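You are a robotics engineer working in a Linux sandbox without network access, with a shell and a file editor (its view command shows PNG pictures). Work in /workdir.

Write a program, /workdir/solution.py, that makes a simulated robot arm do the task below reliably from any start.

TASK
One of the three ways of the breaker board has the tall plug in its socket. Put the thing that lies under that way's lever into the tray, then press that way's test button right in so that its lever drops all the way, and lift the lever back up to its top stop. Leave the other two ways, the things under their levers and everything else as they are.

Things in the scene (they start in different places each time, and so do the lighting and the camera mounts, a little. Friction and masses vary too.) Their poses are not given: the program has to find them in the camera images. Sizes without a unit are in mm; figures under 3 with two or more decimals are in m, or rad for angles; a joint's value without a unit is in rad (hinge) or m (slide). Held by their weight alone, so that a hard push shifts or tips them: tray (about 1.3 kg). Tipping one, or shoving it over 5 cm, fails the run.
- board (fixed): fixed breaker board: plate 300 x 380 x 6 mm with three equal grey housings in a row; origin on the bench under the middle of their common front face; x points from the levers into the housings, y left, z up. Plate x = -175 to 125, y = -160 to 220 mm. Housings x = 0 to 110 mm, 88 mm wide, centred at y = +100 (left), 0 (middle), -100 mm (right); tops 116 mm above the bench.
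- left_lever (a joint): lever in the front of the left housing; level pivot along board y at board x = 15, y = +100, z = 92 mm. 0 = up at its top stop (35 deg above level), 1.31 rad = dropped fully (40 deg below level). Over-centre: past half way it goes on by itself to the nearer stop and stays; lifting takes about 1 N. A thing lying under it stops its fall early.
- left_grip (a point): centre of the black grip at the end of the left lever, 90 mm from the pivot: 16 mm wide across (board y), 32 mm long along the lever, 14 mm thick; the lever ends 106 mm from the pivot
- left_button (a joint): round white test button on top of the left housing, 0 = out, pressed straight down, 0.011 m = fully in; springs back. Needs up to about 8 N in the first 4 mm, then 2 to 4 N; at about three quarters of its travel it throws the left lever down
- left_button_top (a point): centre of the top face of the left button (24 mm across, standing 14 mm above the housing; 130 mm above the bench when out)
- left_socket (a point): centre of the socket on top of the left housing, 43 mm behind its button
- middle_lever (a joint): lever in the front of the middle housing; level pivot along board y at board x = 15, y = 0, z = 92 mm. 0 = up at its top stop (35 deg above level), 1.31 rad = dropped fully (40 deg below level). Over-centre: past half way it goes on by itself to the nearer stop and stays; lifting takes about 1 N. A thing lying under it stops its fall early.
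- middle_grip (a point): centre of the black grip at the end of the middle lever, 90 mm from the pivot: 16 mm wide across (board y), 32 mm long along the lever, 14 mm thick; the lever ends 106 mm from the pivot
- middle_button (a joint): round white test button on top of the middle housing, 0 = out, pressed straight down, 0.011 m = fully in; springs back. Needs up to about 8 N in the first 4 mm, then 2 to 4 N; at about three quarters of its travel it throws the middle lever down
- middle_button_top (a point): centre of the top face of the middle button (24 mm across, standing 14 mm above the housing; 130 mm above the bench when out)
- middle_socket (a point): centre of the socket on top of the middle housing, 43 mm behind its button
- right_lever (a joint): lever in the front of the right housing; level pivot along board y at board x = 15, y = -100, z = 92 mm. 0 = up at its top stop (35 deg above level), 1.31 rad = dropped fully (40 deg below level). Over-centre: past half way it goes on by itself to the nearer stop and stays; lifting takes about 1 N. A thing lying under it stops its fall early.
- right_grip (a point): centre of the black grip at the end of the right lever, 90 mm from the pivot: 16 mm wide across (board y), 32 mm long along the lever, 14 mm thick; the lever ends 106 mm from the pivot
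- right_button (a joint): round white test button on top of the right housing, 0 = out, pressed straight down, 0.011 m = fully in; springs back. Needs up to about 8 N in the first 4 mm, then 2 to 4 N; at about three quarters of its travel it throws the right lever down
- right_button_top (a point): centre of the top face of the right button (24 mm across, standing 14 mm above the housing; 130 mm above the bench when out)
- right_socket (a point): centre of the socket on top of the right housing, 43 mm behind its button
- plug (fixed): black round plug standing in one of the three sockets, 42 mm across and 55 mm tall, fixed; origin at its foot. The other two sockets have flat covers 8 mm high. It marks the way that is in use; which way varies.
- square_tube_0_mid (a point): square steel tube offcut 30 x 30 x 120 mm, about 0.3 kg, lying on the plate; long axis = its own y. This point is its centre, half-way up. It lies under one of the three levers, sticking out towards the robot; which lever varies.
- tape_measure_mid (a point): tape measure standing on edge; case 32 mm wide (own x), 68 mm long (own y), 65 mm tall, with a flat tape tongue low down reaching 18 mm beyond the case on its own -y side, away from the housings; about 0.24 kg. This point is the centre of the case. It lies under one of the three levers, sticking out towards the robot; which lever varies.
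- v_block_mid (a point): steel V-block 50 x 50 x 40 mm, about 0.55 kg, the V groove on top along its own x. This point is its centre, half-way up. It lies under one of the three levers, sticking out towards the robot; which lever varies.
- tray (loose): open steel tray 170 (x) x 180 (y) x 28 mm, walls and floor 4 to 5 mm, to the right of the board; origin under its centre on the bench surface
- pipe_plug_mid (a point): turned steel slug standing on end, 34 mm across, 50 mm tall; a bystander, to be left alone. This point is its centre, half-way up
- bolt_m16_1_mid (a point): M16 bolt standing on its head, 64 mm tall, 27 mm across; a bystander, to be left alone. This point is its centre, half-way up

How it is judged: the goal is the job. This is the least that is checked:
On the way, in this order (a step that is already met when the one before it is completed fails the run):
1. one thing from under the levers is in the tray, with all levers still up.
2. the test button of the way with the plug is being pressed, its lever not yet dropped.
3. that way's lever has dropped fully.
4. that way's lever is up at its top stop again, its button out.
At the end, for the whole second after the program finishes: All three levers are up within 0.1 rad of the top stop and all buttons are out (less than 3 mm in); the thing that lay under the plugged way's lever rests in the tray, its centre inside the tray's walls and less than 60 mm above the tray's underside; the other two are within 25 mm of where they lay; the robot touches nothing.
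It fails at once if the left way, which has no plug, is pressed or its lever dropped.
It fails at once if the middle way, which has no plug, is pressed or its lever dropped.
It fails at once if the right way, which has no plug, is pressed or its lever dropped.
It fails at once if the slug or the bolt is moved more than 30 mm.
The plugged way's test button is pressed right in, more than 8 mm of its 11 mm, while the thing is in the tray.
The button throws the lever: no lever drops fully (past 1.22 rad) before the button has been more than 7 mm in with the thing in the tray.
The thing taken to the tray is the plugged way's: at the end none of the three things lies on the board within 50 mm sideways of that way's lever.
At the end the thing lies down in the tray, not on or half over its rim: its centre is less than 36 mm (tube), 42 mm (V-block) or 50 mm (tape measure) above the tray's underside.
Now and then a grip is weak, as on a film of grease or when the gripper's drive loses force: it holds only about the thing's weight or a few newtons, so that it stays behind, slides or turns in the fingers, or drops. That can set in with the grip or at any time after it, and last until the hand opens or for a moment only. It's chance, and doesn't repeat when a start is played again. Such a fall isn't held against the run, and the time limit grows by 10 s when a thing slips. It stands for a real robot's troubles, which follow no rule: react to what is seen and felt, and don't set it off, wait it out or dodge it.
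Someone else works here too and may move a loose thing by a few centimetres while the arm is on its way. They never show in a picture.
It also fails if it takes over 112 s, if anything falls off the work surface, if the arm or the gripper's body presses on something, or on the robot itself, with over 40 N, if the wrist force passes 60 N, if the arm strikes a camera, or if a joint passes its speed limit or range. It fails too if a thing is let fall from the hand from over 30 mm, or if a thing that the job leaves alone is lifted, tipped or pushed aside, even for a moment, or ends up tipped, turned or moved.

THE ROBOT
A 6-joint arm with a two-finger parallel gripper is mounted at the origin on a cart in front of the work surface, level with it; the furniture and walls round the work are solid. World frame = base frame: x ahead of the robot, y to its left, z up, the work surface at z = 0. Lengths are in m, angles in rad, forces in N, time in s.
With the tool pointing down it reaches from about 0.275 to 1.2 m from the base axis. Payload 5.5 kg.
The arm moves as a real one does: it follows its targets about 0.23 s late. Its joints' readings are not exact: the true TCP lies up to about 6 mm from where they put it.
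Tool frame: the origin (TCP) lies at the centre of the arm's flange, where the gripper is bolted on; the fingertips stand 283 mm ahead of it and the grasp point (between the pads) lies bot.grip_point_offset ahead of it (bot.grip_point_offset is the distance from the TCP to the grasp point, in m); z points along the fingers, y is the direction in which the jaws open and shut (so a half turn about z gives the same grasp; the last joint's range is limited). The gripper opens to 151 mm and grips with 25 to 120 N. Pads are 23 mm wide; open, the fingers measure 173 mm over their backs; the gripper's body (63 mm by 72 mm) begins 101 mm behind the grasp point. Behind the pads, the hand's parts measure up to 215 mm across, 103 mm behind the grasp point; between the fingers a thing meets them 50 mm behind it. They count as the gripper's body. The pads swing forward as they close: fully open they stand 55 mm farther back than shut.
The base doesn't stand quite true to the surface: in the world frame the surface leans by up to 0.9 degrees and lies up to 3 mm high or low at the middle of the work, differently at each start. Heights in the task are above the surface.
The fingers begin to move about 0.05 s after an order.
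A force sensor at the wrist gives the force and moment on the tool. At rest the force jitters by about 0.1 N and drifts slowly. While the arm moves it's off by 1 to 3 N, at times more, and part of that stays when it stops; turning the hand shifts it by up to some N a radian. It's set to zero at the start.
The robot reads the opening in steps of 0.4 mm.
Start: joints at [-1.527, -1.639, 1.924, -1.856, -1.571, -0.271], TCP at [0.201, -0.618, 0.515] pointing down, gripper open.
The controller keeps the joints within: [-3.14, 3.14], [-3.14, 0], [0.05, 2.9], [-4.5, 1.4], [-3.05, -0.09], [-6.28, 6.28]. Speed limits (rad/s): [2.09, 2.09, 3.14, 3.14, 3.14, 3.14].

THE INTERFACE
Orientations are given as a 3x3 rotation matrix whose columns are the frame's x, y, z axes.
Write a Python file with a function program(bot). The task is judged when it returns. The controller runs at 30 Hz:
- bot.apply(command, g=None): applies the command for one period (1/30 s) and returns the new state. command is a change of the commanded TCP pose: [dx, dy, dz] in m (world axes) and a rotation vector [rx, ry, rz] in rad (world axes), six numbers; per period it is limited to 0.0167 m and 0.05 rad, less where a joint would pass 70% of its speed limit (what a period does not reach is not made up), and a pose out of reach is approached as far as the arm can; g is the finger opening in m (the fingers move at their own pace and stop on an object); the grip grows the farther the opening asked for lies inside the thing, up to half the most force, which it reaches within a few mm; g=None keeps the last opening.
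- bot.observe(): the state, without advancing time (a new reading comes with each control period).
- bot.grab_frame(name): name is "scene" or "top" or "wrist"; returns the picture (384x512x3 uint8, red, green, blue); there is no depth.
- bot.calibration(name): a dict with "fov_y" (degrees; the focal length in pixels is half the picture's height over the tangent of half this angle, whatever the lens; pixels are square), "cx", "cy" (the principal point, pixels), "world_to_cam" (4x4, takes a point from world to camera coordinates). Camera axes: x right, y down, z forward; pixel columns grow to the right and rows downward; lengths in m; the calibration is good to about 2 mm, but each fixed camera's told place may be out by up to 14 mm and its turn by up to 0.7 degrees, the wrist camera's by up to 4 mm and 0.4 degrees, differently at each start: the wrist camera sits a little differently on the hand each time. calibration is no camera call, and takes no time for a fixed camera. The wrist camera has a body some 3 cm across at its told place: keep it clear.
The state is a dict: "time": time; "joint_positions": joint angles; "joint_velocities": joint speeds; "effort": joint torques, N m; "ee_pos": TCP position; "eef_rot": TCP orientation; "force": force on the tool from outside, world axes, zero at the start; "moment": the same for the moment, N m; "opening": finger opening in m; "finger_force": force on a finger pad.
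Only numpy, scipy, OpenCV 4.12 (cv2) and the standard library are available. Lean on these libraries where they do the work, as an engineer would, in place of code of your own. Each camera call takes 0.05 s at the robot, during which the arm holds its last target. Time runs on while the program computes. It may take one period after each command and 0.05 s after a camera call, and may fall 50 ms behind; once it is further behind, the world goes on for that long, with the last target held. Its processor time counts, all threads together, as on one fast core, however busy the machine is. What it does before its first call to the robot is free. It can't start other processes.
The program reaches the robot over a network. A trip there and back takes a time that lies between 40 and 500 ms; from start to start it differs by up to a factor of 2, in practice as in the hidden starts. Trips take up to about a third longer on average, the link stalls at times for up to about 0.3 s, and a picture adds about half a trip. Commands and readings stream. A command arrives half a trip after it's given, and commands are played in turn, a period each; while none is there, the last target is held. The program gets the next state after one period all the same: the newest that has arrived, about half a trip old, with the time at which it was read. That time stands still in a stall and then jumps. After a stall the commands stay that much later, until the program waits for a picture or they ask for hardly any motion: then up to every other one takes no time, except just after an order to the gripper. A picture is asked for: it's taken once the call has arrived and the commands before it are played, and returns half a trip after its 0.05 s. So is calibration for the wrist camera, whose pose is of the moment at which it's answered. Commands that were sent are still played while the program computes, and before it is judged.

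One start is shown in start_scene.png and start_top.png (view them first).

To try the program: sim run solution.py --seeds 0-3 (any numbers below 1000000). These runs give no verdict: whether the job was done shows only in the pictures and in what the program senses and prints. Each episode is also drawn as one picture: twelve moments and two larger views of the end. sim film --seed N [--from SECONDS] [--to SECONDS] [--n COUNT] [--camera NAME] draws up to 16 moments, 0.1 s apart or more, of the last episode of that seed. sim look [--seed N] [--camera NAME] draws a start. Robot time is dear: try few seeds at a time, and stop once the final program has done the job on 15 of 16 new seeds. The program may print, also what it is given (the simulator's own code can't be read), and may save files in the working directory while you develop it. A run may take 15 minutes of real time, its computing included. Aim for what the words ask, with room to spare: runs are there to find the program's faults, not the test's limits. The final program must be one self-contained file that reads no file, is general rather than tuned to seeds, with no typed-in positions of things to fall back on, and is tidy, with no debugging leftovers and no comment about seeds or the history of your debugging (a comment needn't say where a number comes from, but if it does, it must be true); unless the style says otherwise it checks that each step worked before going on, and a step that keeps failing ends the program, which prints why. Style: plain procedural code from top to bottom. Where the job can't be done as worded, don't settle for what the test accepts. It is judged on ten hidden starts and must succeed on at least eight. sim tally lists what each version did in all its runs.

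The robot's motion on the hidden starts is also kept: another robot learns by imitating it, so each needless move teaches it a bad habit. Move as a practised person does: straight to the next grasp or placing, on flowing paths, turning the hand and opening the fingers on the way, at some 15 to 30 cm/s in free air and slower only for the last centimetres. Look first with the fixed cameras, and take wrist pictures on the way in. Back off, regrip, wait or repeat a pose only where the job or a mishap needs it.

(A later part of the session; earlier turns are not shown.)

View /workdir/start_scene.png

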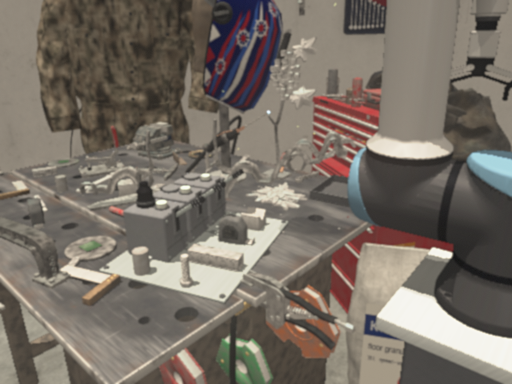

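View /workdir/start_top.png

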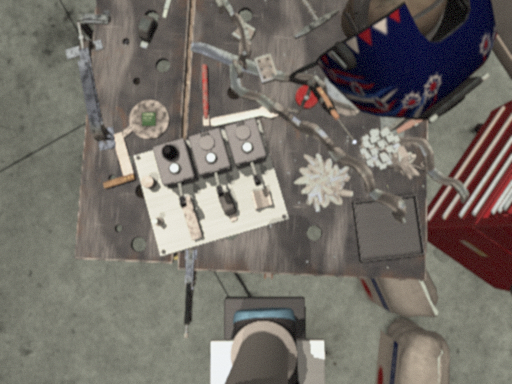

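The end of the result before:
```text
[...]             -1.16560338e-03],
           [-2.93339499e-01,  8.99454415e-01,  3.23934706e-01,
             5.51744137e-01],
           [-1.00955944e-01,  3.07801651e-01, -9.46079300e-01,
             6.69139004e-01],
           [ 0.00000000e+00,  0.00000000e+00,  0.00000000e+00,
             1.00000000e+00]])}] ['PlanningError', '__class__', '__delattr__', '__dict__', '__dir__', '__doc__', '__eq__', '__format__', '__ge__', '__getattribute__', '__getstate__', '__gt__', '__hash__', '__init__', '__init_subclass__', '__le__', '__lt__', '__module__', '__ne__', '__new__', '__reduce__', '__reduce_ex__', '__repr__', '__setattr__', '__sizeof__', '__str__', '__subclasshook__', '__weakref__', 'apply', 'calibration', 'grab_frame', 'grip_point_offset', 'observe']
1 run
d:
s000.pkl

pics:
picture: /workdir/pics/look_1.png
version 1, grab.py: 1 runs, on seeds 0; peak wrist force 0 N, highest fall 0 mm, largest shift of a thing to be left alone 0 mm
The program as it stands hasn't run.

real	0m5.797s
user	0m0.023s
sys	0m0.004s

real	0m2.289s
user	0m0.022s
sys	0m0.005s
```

```bash
cd /workdir; sed -i 's/print(k.*/print(k)/' grab.py; for i in $(seq 1 15); do sim run grab.py --seeds $i | head -4 | tail -1; done; ls d pics; cat > mont.py <<'E'
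import pickle,cv2,numpy as np
D=[pickle.load(open('d/s%03d.pkl'%k,'rb')) for k in range(16)]
for n in ['top','scene']:
  for h in range(2):
    im=np.vstack([np.hstack([D[h*8+r*3+c][n] if r*3+c<8 else D[h*8]['wrist'] for c in range(3)]) for r in range(3)])
    cv2.imwrite(f'm_{n}{h}.png',im[...,::-1])
for d in D:
  print([ (np.round(np.linalg.inv(d[n+'_c']['world_to_cam'])[:3,3],3).tolist(), round(d[n+'_c']['fov_y'],1)) for n in ['top','scene','wrist']], d['s']['ee_pos'].round(3))
d=D[0];T=np.eye(4);T[:3,:3]=d['s']['eef_rot'];T[:3,3]=d['s']['ee_pos']
print(np.linalg.inv(T)@np.linalg.inv(d['wrist_c']['world_to_cam']))
E
python3 mont.py
```

View /workdir/m_top0.png

View /workdir/m_top1.png

View /workdir/m_scene0.png

```text
    1
    2
    3
    4
    5
    6
    7
    8
    9
    10
    11
    12
    13
    14
    15
d:
s000.pkl
s001.pkl
s002.pkl
s003.pkl
s004.pkl
s005.pkl
s006.pkl
s007.pkl
s008.pkl
s009.pkl
s010.pkl
s011.pkl
s012.pkl
s013.pkl
s014.pkl
s015.pkl

pics:
look_1.png
[([0.452, 0.01, 1.421], 42.5), ([-0.067, 0.737, 0.451], 49.9), ([0.228, -0.703, 0.454], 63.8)] [ 0.201 -0.618  0.515]
[([0.459, 0.015, 1.409], 42.5), ([-0.042, 0.762, 0.444], 49.9), ([0.228, -0.703, 0.454], 63.8)] [ 0.201 -0.618  0.515]
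[([0.431, -0.012, 1.444], 42.5), ([-0.076, 0.742, 0.448], 49.9), ([0.228, -0.703, 0.454], 63.8)] [ 0.201 -0.618  0.515]
[([0.428, -0.003, 1.434], 42.5), ([-0.069, 0.758, 0.439], 49.9), ([0.228, -0.703, 0.454], 63.8)] [ 0.201 -0.618  0.515]
[([0.458, 0.015, 1.405], 42.5), ([-0.052, 0.77, 0.473], 49.9), ([0.228, -0.703, 0.454], 63.8)] [ 0.201 -0.618  0.515]
[([0.423, -0.009, 1.432], 42.5), ([-0.056, 0.768, 0.449], 49.9), ([0.228, -0.703, 0.454], 63.8)] [ 0.201 -0.618  0.515]
[([0.442, -0.011, 1.444], 42.5), ([-0.042, 0.774, 0.477], 49.9), ([0.228, -0.703, 0.454], 63.8)] [ 0.201 -0.618  0.515]
[([0.431, 0.002, 1.407], 42.5), ([-0.086, 0.749, 0.44], 49.9), ([0.228, -0.703, 0.454], 63.8)] [ 0.201 -0.618  0.515]
[([0.429, 0.014, 1.433], 42.5), ([-0.075, 0.765, 0.459], 49.9), ([0.228, -0.703, 0.454], 63.8)] [ 0.201 -0.618  0.515]
[([0.44, 0.017, 1.436], 42.5), ([-0.071, 0.779, 0.441], 49.9), ([0.228, -0.703, 0.454], 63.8)] [ 0.201 -0.618  0.515]
[([0.45, -0.007, 1.443], 42.5), ([-0.076, 0.766, 0.451], 49.9), ([0.228, -0.703, 0.454], 63.8)] [ 0.201 -0.618  0.515]
[([0.411, 0.015, 1.405], 42.5), ([-0.084, 0.769, 0.447], 49.9), ([0.228, -0.703, 0.454], 63.8)] [ 0.201 -0.618  0.515]
[([0.409, 0.013, 1.438], 42.5), ([-0.057, 0.766, 0.44], 49.9), ([0.228, -0.703, 0.454], 63.8)] [ 0.201 -0.618  0.515]
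[([0.458, -0.007, 1.422], 42.5), ([-0.063, 0.763, 0.449], 49.9), ([0.228, -0.703, 0.454], 63.8)] [ 0.201 -0.618  0.515]
[([0.411, 0.021, 1.409], 42.5), ([-0.067, 0.765, 0.427], 49.9), ([0.228, -0.703, 0.454], 63.8)] [ 0.201 -0.618  0.515]
[([0.427, -0.023, 1.408], 42.5), ([-0.09, 0.75, 0.435], 49.9), ([0.228, -0.703, 0.454], 63.8)] [ 0.201 -0.618  0.515]
[[ 6.02003660e-04 -9.46089233e-01 -3.23905543e-01  8.87525373e-02]
 [ 9.99999683e-01  4.00849481e-04  6.87743991e-04  4.51220977e-04]
 [-5.20829816e-04 -3.23905855e-01  9.46089175e-01  6.08586119e-02]
 [ 0.00000000e+00  0.00000000e+00  0.00000000e+00  1.00000000e+00]]
```

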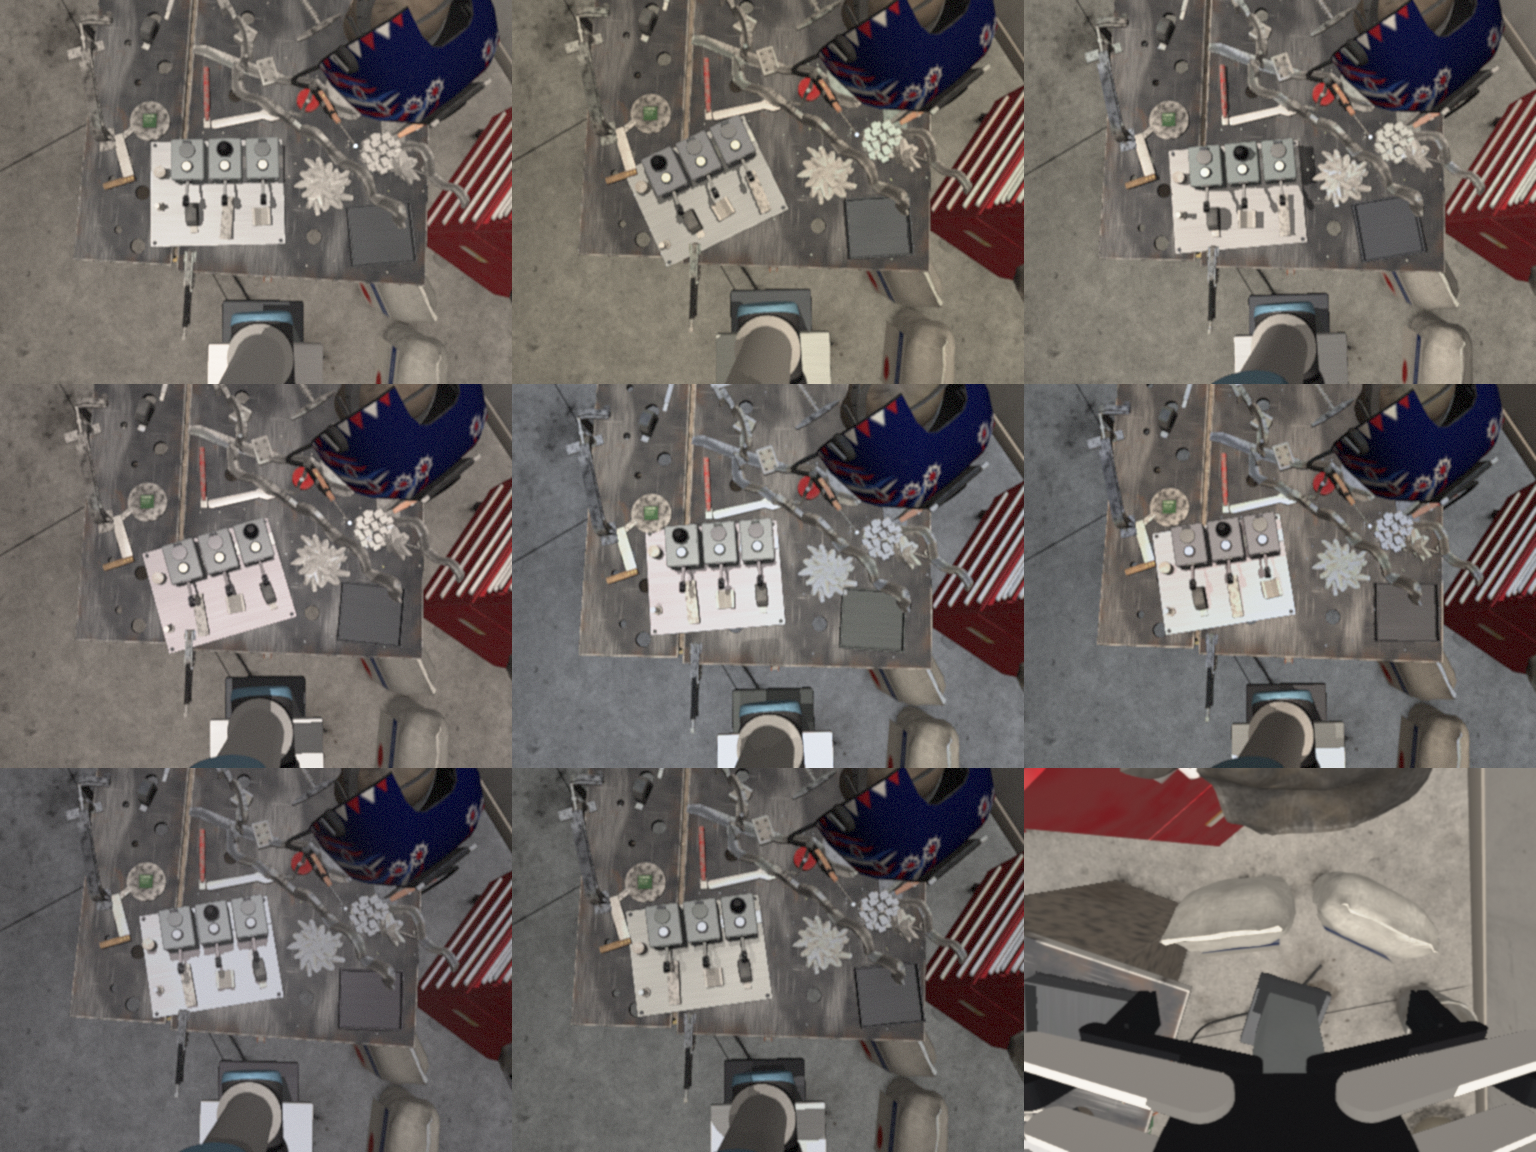

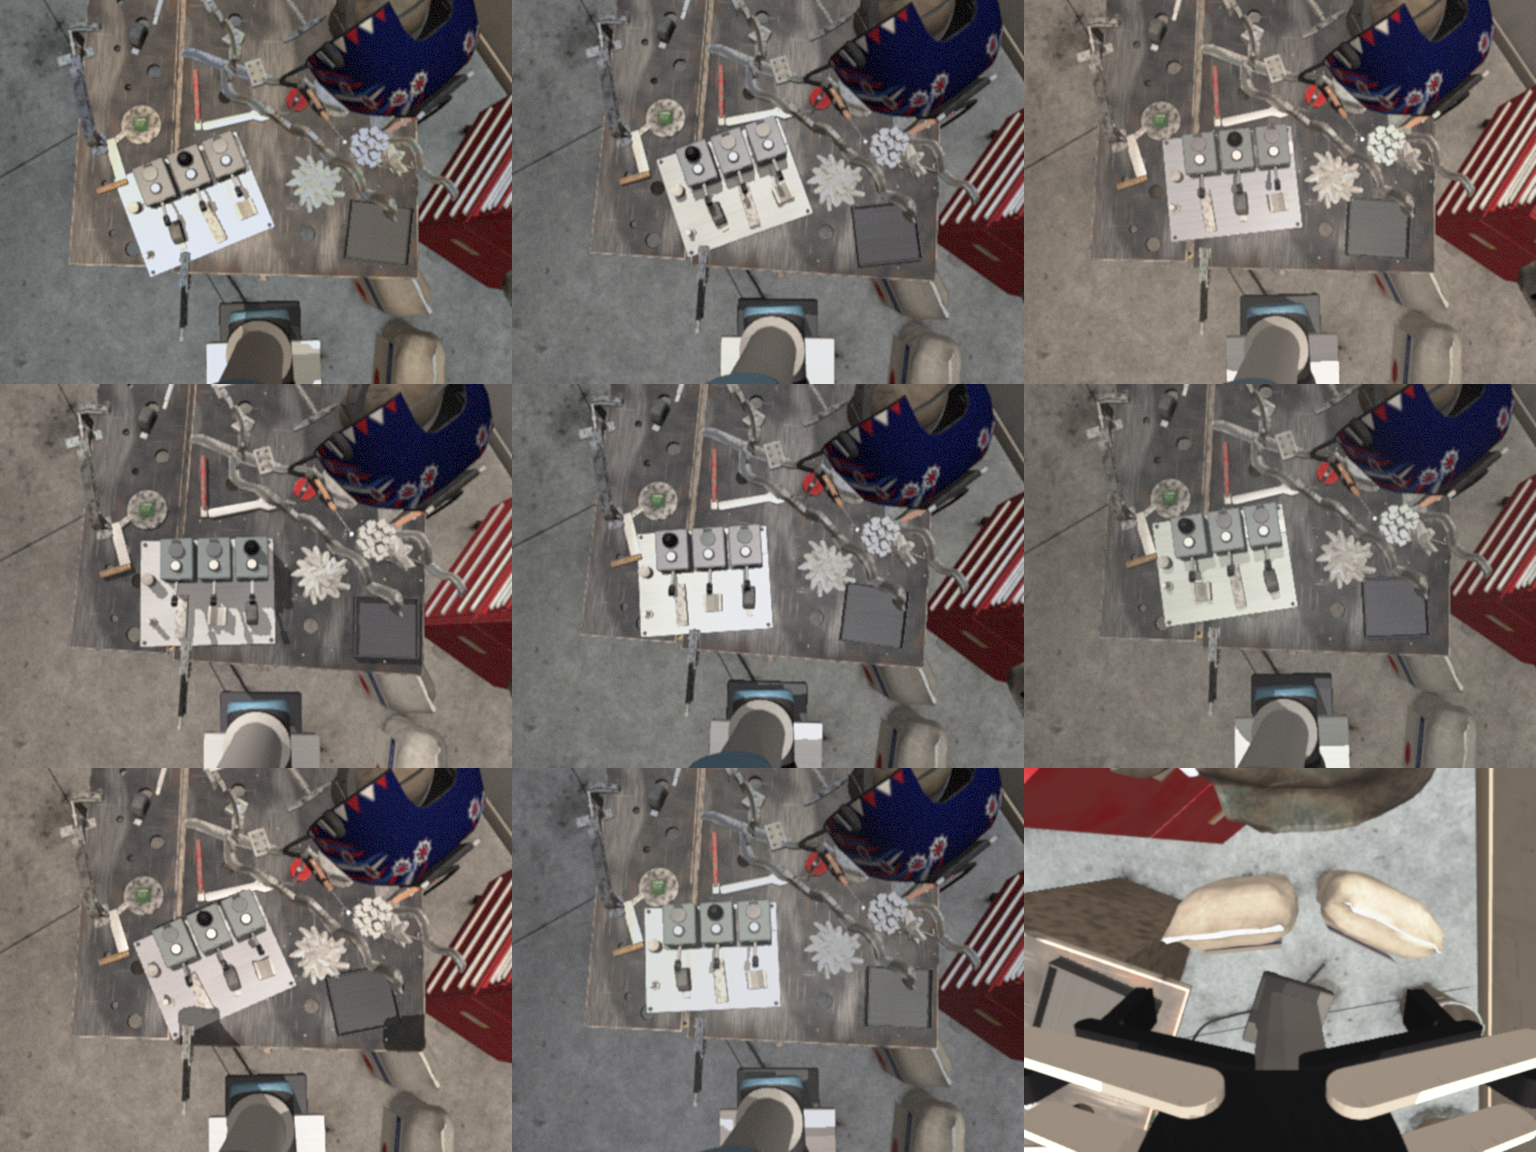

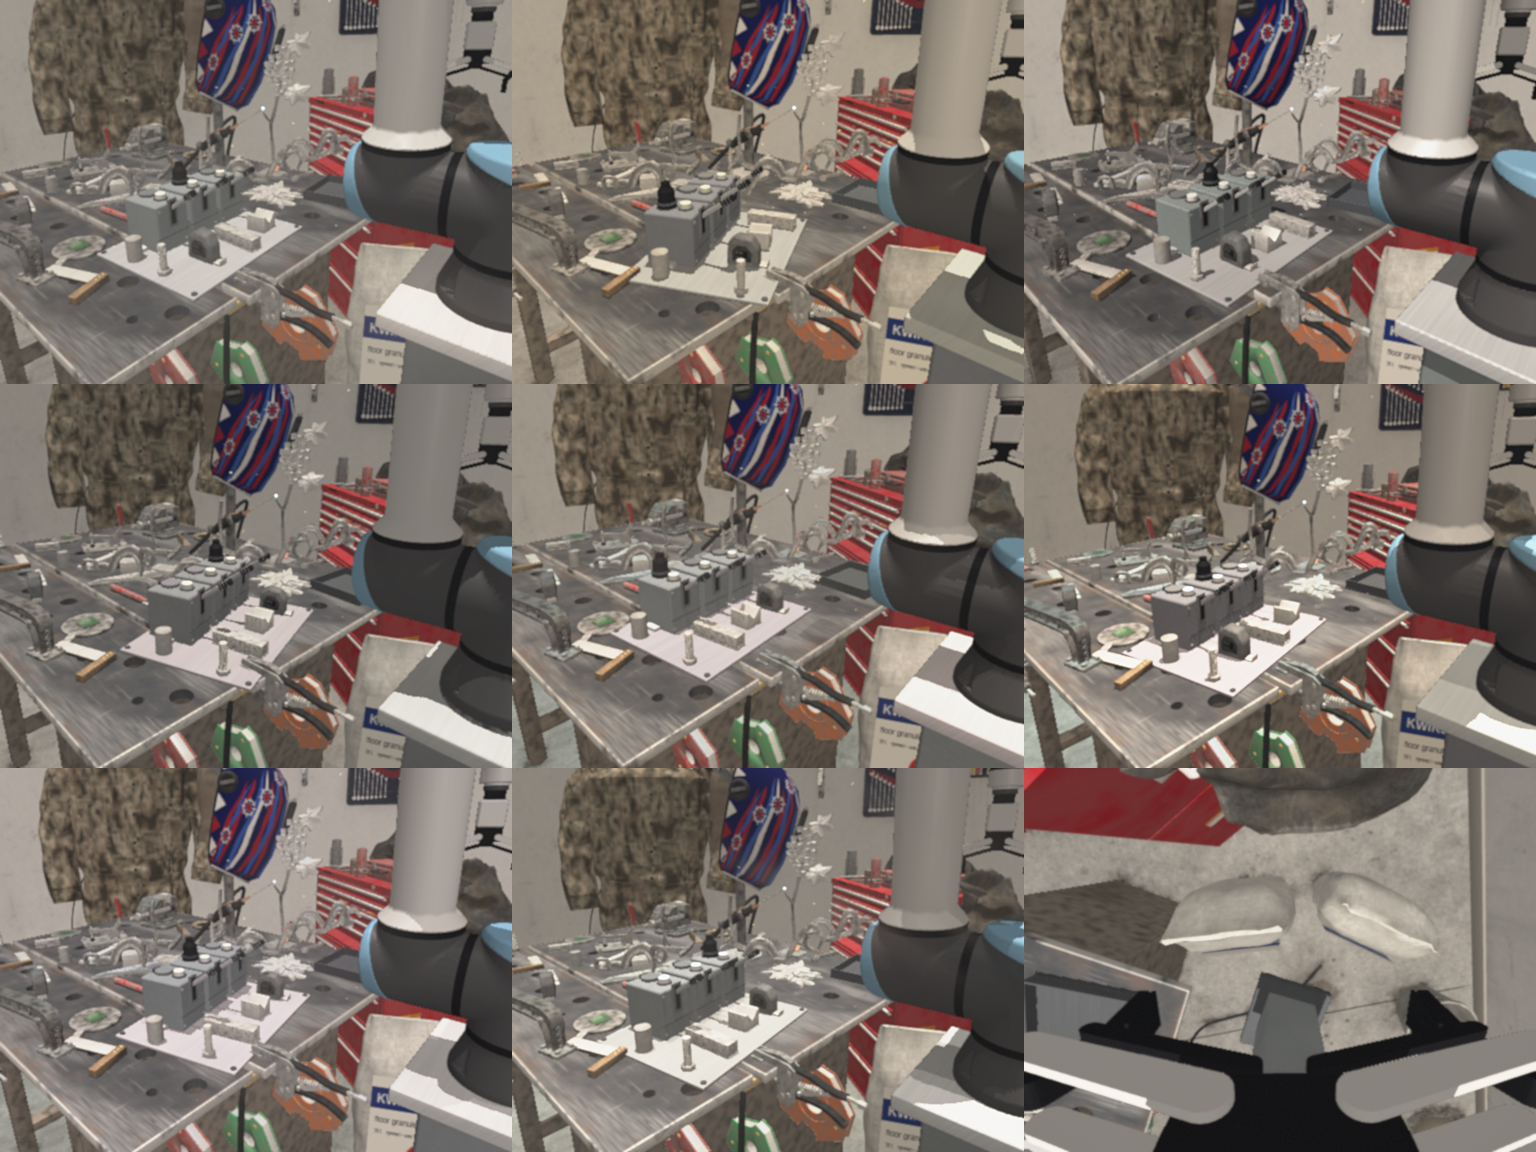

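```bash
cd /workdir; cat > z.py <<'E'
import pickle,cv2,numpy as np
D=[pickle.load(open('d/s%03d.pkl'%k,'rb')) for k in range(16)]
a=cv2.resize(D[0]['top'][90:290,120:480],None,fx=4,fy=4,interpolation=cv2.INTER_CUBIC)
b=cv2.resize(D[0]['scene'][20:310,60:420],None,fx=4,fy=4,interpolation=cv2.INTER_CUBIC)
cv2.imwrite('z0.png',a[...,::-1]);cv2.imwrite('z1.png',b[...,::-1])
E
python3 z.py
```

View /workdir/z0.png

View /workdir/z1.png

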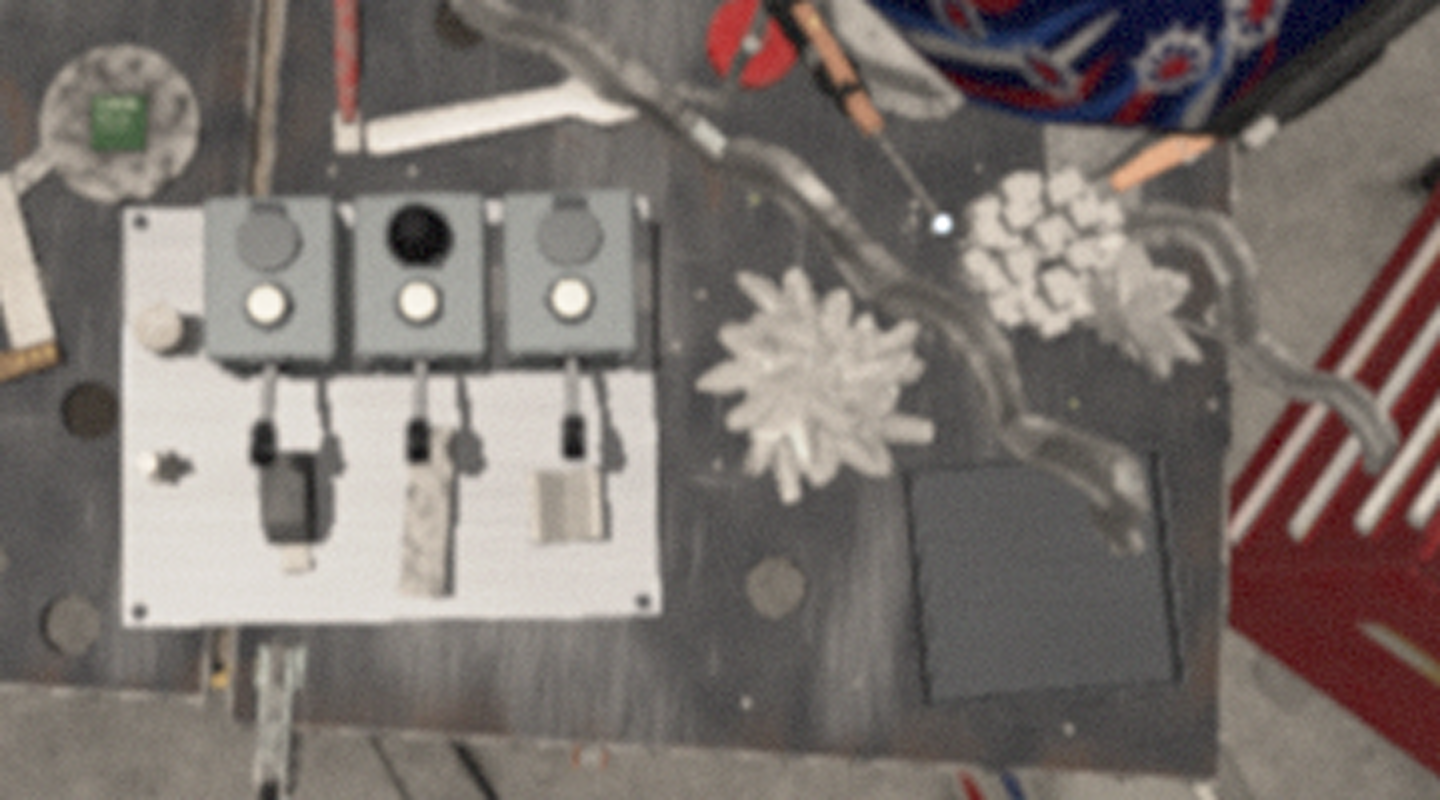

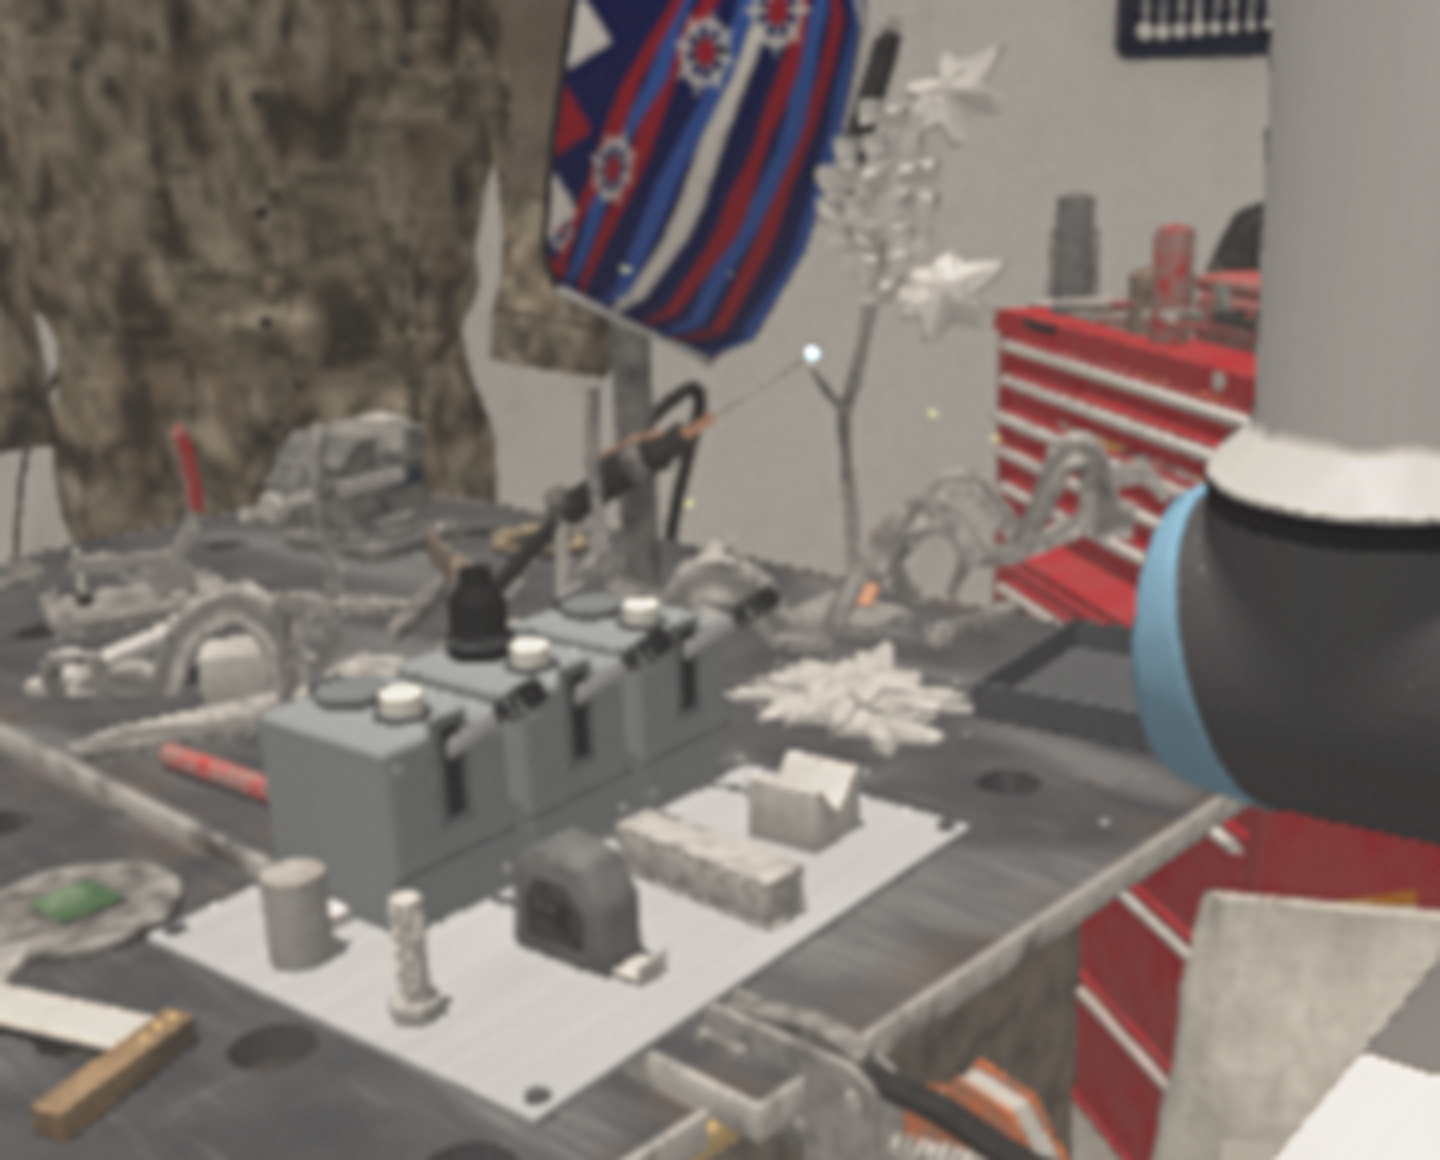

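```bash
cd /workdir; cat > v0.py <<'E'
import numpy as np, cv2, pickle
from scipy.spatial.transform import Rotation as Rot
def K_of(c):
    f=192/np.tan(np.radians(c['fov_y'])/2); return np.array([[f,0,c['cx']],[0,f,c['cy']],[0,0,1]])
def pose(x,y,z,yaw):
    T=np.eye(4);T[:3,:3]=Rot.from_euler('z',yaw).as_matrix();T[:3,3]=x,y,z;return T
def rect(img,K,T,z,x0,x1,y0,y1,res):
    # T: frame->cam ; rows = x, cols = y
    P=K@T[:3]
    H=P@np.array([[0,res,x0],[res,0,y0],[0,0,z],[0,0,1]])
    return cv2.warpPerspective(img,H,(int((y1-y0)/res),int((x1-x0)/res)),flags=cv2.INTER_CUBIC|cv2.WARP_INVERSE_MAP)
def find_board(img,c):
    K=K_of(c);res=0.002;x0,y0=0.25,-0.5
    g=np.log(img.mean(2).astype(np.float32)+20)
    def blob(z,s):
        r=rect(g,K,c['world_to_cam'],z,x0,1.0,y0,0.6,res)
        return cv2.GaussianBlur(r,(0,0),s)-cv2.GaussianBlur(r,(0,0),s*2.2)
    b=blob(0.13,3.5);d=-blob(0.144,3)
    best=(-9,)
    for yaw in np.radians(np.arange(-45,46,1.5)):
        R=pose(0,0,0,yaw)[:2,:2]
        def sh(m,x,y):
            o=R@[x,y]/res
            return cv2.warpAffine(m,np.float32([[1,0,o[1]],[0,1,o[0]]]),m.shape[::-1],flags=cv2.INTER_LINEAR|cv2.WARP_INVERSE_MAP)
        L=[sh(b,0.037,y) for y in (-.1,0,.1)]+[sh(d,-0.059,y) for y in (-.1,0,.1)]
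        s=np.min(L,0)*3+np.mean(L,0)
        i,j=np.unravel_index(s.argmax(),s.shape)
        if s[i,j]>best[0]:best=(s[i,j],x0+i*res,y0+j*res,yaw)
    return best
if __name__=='__main__':
    ims=[]
    for k in range(16):
        d=pickle.load(open('d/s%03d.pkl'%k,'rb'));c=d['top_c']
        s,x,y,yaw=find_board(d['top'],c);print(k,round(s,3),round(x,3),round(y,3),round(np.degrees(yaw),1))
        r=rect(d['top'],K_of(c),c['world_to_cam']@pose(x,y,0,yaw),0.04,-0.2,0.14,-0.18,0.24,0.001)[::-1,::-1].copy()
        for xx in (0,-50,-100,-150): cv2.line(r,(0,140-xx),(419,140-xx),(0,255,0),1)
        ims.append(r)
    cv2.imwrite('z0.png',np.vstack([np.hstack(ims[i*4:i*4+4]) for i in range(4)])[...,::-1])
    d=pickle.load(open('d/s000.pkl','rb'))
    def tri(a,b):
        X=cv2.triangulatePoints(K_of(d['top_c'])@d['top_c']['world_to_cam'][:3],K_of(d['scene_c'])@d['scene_c']['world_to_cam'][:3],np.array([120+a[0]/4,90+a[1]/4]),np.array([60+b[0]/4,20+b[1]/4]));return (X[:3,0]/X[3,0]).round(3)
    print('spark',tri((942,222),(812,353)),'flower',tri((1150,320),(950,285)),'cluster',tri((1040,250),(880,200)),'branch',tri((1125,540),(1150,480)),tri((1060,440),(1075,440)),tri((1380,460),(1150,480)))
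E
python3 v0.py
```

View /workdir/z0.png

```text
0 0.914 0.606 0.112 1.5
1 1.014 0.58 0.182 24.0
2 0.979 0.586 0.118 3.0
3 0.852 0.562 0.098 16.5
4 0.641 0.606 0.134 3.0
5 0.866 0.606 0.152 7.5
6 0.57 0.592 0.112 10.5
7 0.87 0.598 0.16 7.5
8 0.734 0.58 0.162 21.0
9 0.734 0.626 0.118 21.0
10 0.944 0.616 0.11 4.5
11 1.108 0.548 0.13 1.5
12 0.757 0.572 0.176 6.0
13 0.88 0.624 0.166 7.5
14 0.947 0.604 0.134 22.5
15 0.694 0.598 0.16 3.0
spark [ 0.663 -0.217  0.252] flower [ 0.603 -0.324  0.291] cluster [ 0.627 -0.25   0.357] branch [ 0.468 -0.35   0.153] [ 0.522 -0.307  0.186] [ 0.532 -0.528  0.109]
```

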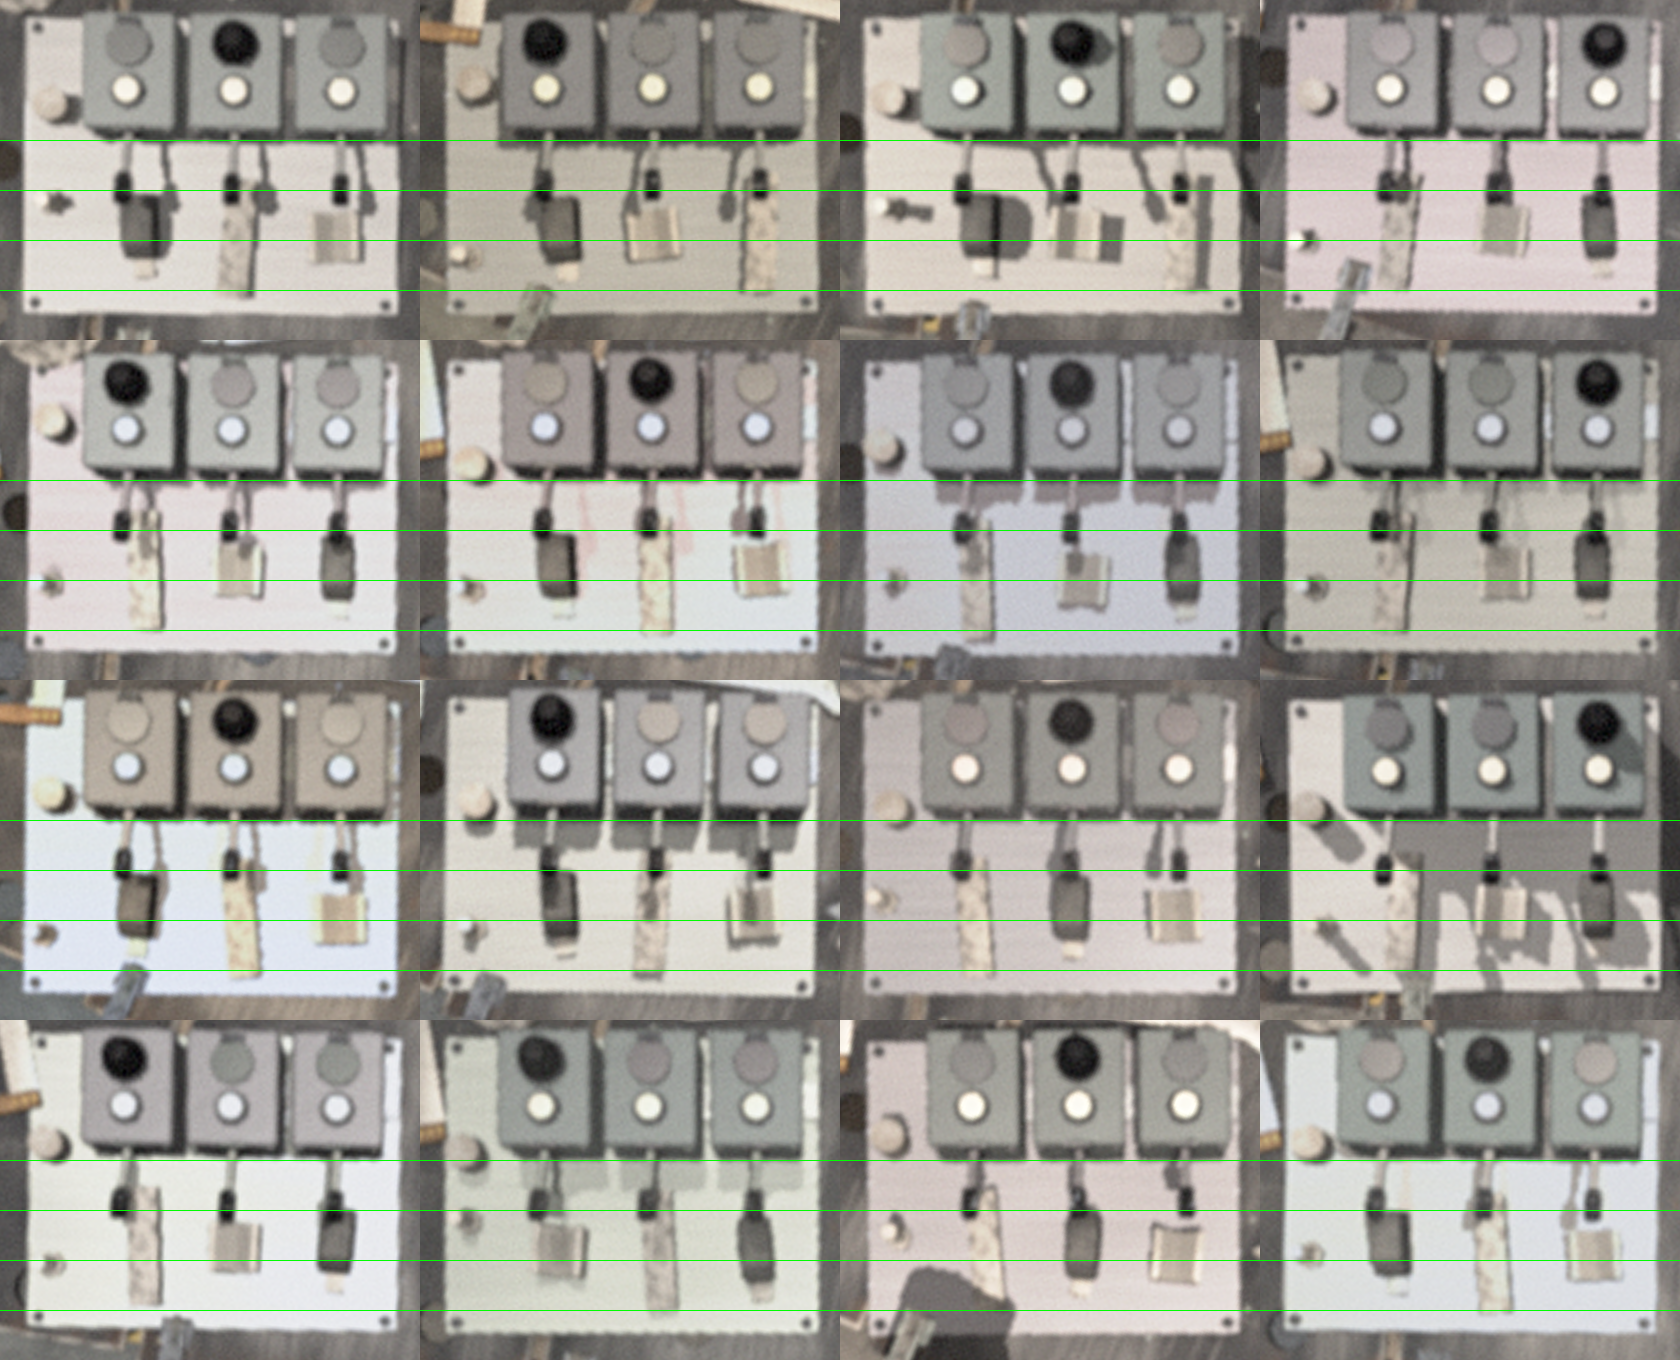

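```bash
cd /workdir; (sed '/^if __name__/,$d' v0.py; cat <<'E'
import glob
def hand(yaw,t):
    return Rot.from_euler('z',yaw).as_matrix()@np.array([[np.cos(t),0,np.sin(t)],[0,-1,0],[np.sin(t),0,-np.cos(t)]])
def program(bot):
    s=bot.observe();off=bot.grip_point_offset
    C={'p':s['ee_pos'].copy(),'R':s['eef_rot'].copy()};log=[];pics=[]
    def step(p,R,g=None):
        tp=p-R[:,2]*off
        s=bot.apply(np.r_[tp-C['p'],Rot.from_matrix(R@C['R'].T).as_rotvec()],g);C['p'],C['R']=tp,R;log.append((tp,R,s))
    def go(p,R,T,g=None):
        p0=C['p']+C['R'][:,2]*off;R0=C['R'];rv=Rot.from_matrix(R@R0.T).as_rotvec();n=int(T*30)
        for i in range(1,n+1):
            u=i/n;u=u*u*(3-2*u);step(p0+(p-p0)*u,Rot.from_rotvec(rv*u).as_matrix()@R0,g)
    def pic(name,w=0.5):
        for i in range(int(w*30)):step(C['p']+C['R'][:,2]*off,C['R'])
        t0=bot.observe()['time'];im=bot.grab_frame('wrist');s=bot.observe();c=bot.calibration('wrist')
        pics.append(dict(name=name,im=im,s=s,c=c));print(name,round(t0,2),round(s['time'],2),(s['ee_pos']-C['p']).round(4),s['joint_positions'].round(2),s['opening'],s['force'].round(1))
    top=bot.grab_frame('top');c=bot.calibration('top');_,x,y,yaw=find_board(top,c);B=pose(x,y,0,yaw)
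    g=top.mean(2);dk=[]
    for w in (.1,0,-.1):
        u=K_of(c)@(c['world_to_cam']@B@[.08,w,.15,1])[:3];u=(u[:2]/u[2]).astype(int);dk.append(g[u[1]-2:u[1]+3,u[0]-2:u[0]+3].mean())
    w=(.1,0,-.1)[np.argmin(dk)]
    P=lambda *a:(B@[*a,1])[:3]
    t=np.radians(18)
    go(np.array([.34,-.36,.25]),hand(-.5,t),1.8,0.08);pic('tray0')
    go(np.array([.37,-.2,.22]),hand(-.2,t),1.2);pic('tray1')
    go(P(-.15,w,.19),hand(yaw,t),2.0);pic('look')
    go(P(-.125,w,.11),hand(yaw,t),1.0);pic('pre')
    top2=bot.grab_frame('top');sc2=bot.grab_frame('scene')
    go(P(-.15,w,.15),hand(yaw,t),1.0,0.04);pic('g40')
    go(P(-.15,w,.2),hand(yaw,t),1.0,0.0);pic('g0')
    go(P(-.02,w,.2),hand(yaw,t),1.0,0.0);pic('btn')
    sc3=bot.grab_frame('scene')
    go(P(-.14,w,.2),hand(yaw,t),1.0,0.04)
    go(np.array([.36,-.2,.13]),hand(0,t),2.2);pic('tray2')
    go(np.array([.36,-.33,.11]),hand(0,t),1.2);pic('tray3')
    sc4=bot.grab_frame('scene');top4=bot.grab_frame('top')
    pickle.dump(dict(top=top,top_c=c,B=B,w=w,pics=pics,log=log,top2=top2,sc2=sc2,sc3=sc3,sc4=sc4,top4=top4,scene_c=bot.calibration('scene')),open('d/e%03d.pkl'%len(glob.glob('d/e*.pkl')),'wb'))
E
) > ex.py; time sim run ex.py --seeds 0; cat > m2.py <<'E'
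import pickle,cv2,numpy as np,sys
d=pickle.load(open('d/e%03d.pkl'%int(sys.argv[1]),'rb'))
L=[p['im'] for p in d['pics']]+[d['top2'],d['sc2'],d['sc3'],d['sc4'],d['top4']]
L+=[L[0]*0]*2
cv2.imwrite('z0.png',np.vstack([np.hstack(L[i*4:i*4+4]) for i in range(4)])[...,::-1])
E
python3 m2.py 0
```

View /workdir/z0.png

```text
seed 0: ran (25.24 s, 0.4 s of it while the program computed)
  peaks (forces smoothed over 0.04 s; joint_speed as a share of its limit): {'wrist_N': 0.89, 'joint_speed': 0.38}
  printed:
    tray0 2.92 3.19 [-0.     -0.0001  0.    ] [-1.38 -2.15  2.34 -1.96 -1.33 -0.85] 0.0798 [-3.8 -1.2 -1.9]
    tray1 5.05 5.34 [ 0.     -0.0001  0.0001] [-1.2  -2.35  2.45 -1.84 -1.31 -0.98] 0.0798 [-5.3 -2.3 -1.5]
    look 7.99 8.29 [-0.     -0.0001  0.    ] [-0.21 -2.18  2.48 -2.17 -1.5  -0.23] 0.0798 [-6.  -3.1 -1.6]
    pre 9.93 10.22 [-0.     -0.      0.0001] [-0.2  -2.02  2.57 -2.42 -1.5  -0.21] 0.0798 [-6.1 -3.2 -1.4]
    g40 12.43 12.71 [0. 0. 0.] [-0.21 -2.15  2.54 -2.27 -1.5  -0.23] 0.0399 [-5.8 -2.9 -1.6]
    g0 14.37 14.67 [ 0. -0. -0.] [-0.21 -2.19  2.46 -2.15 -1.5  -0.23] 0.0 [-6.  -3.2 -1.5]
    btn 16.31 16.59 [-0.0001 -0.      0.    ] [-0.14 -1.88  2.31 -2.31 -1.52 -0.16] 0.0 [-6.2 -3.2 -1.7]
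    tray2 20.72 21.0 [0.     0.0001 0.0001] [-1.28 -2.3   2.58 -1.94 -1.27 -1.26] 0.0399 [-6.  -2.8 -1.5]
    tray3 22.84 23.15 [0.     0.0001 0.    ] [-1.38 -1.99  2.49 -2.14 -1.26 -1.37] 0.0399 [-5.8 -2.7 -1.5]
seed 0 drawn, picture: /workdir/pics/film_17_0.png
1 run

real	0m23.561s
user	0m0.029s
sys	0m0.000s
```

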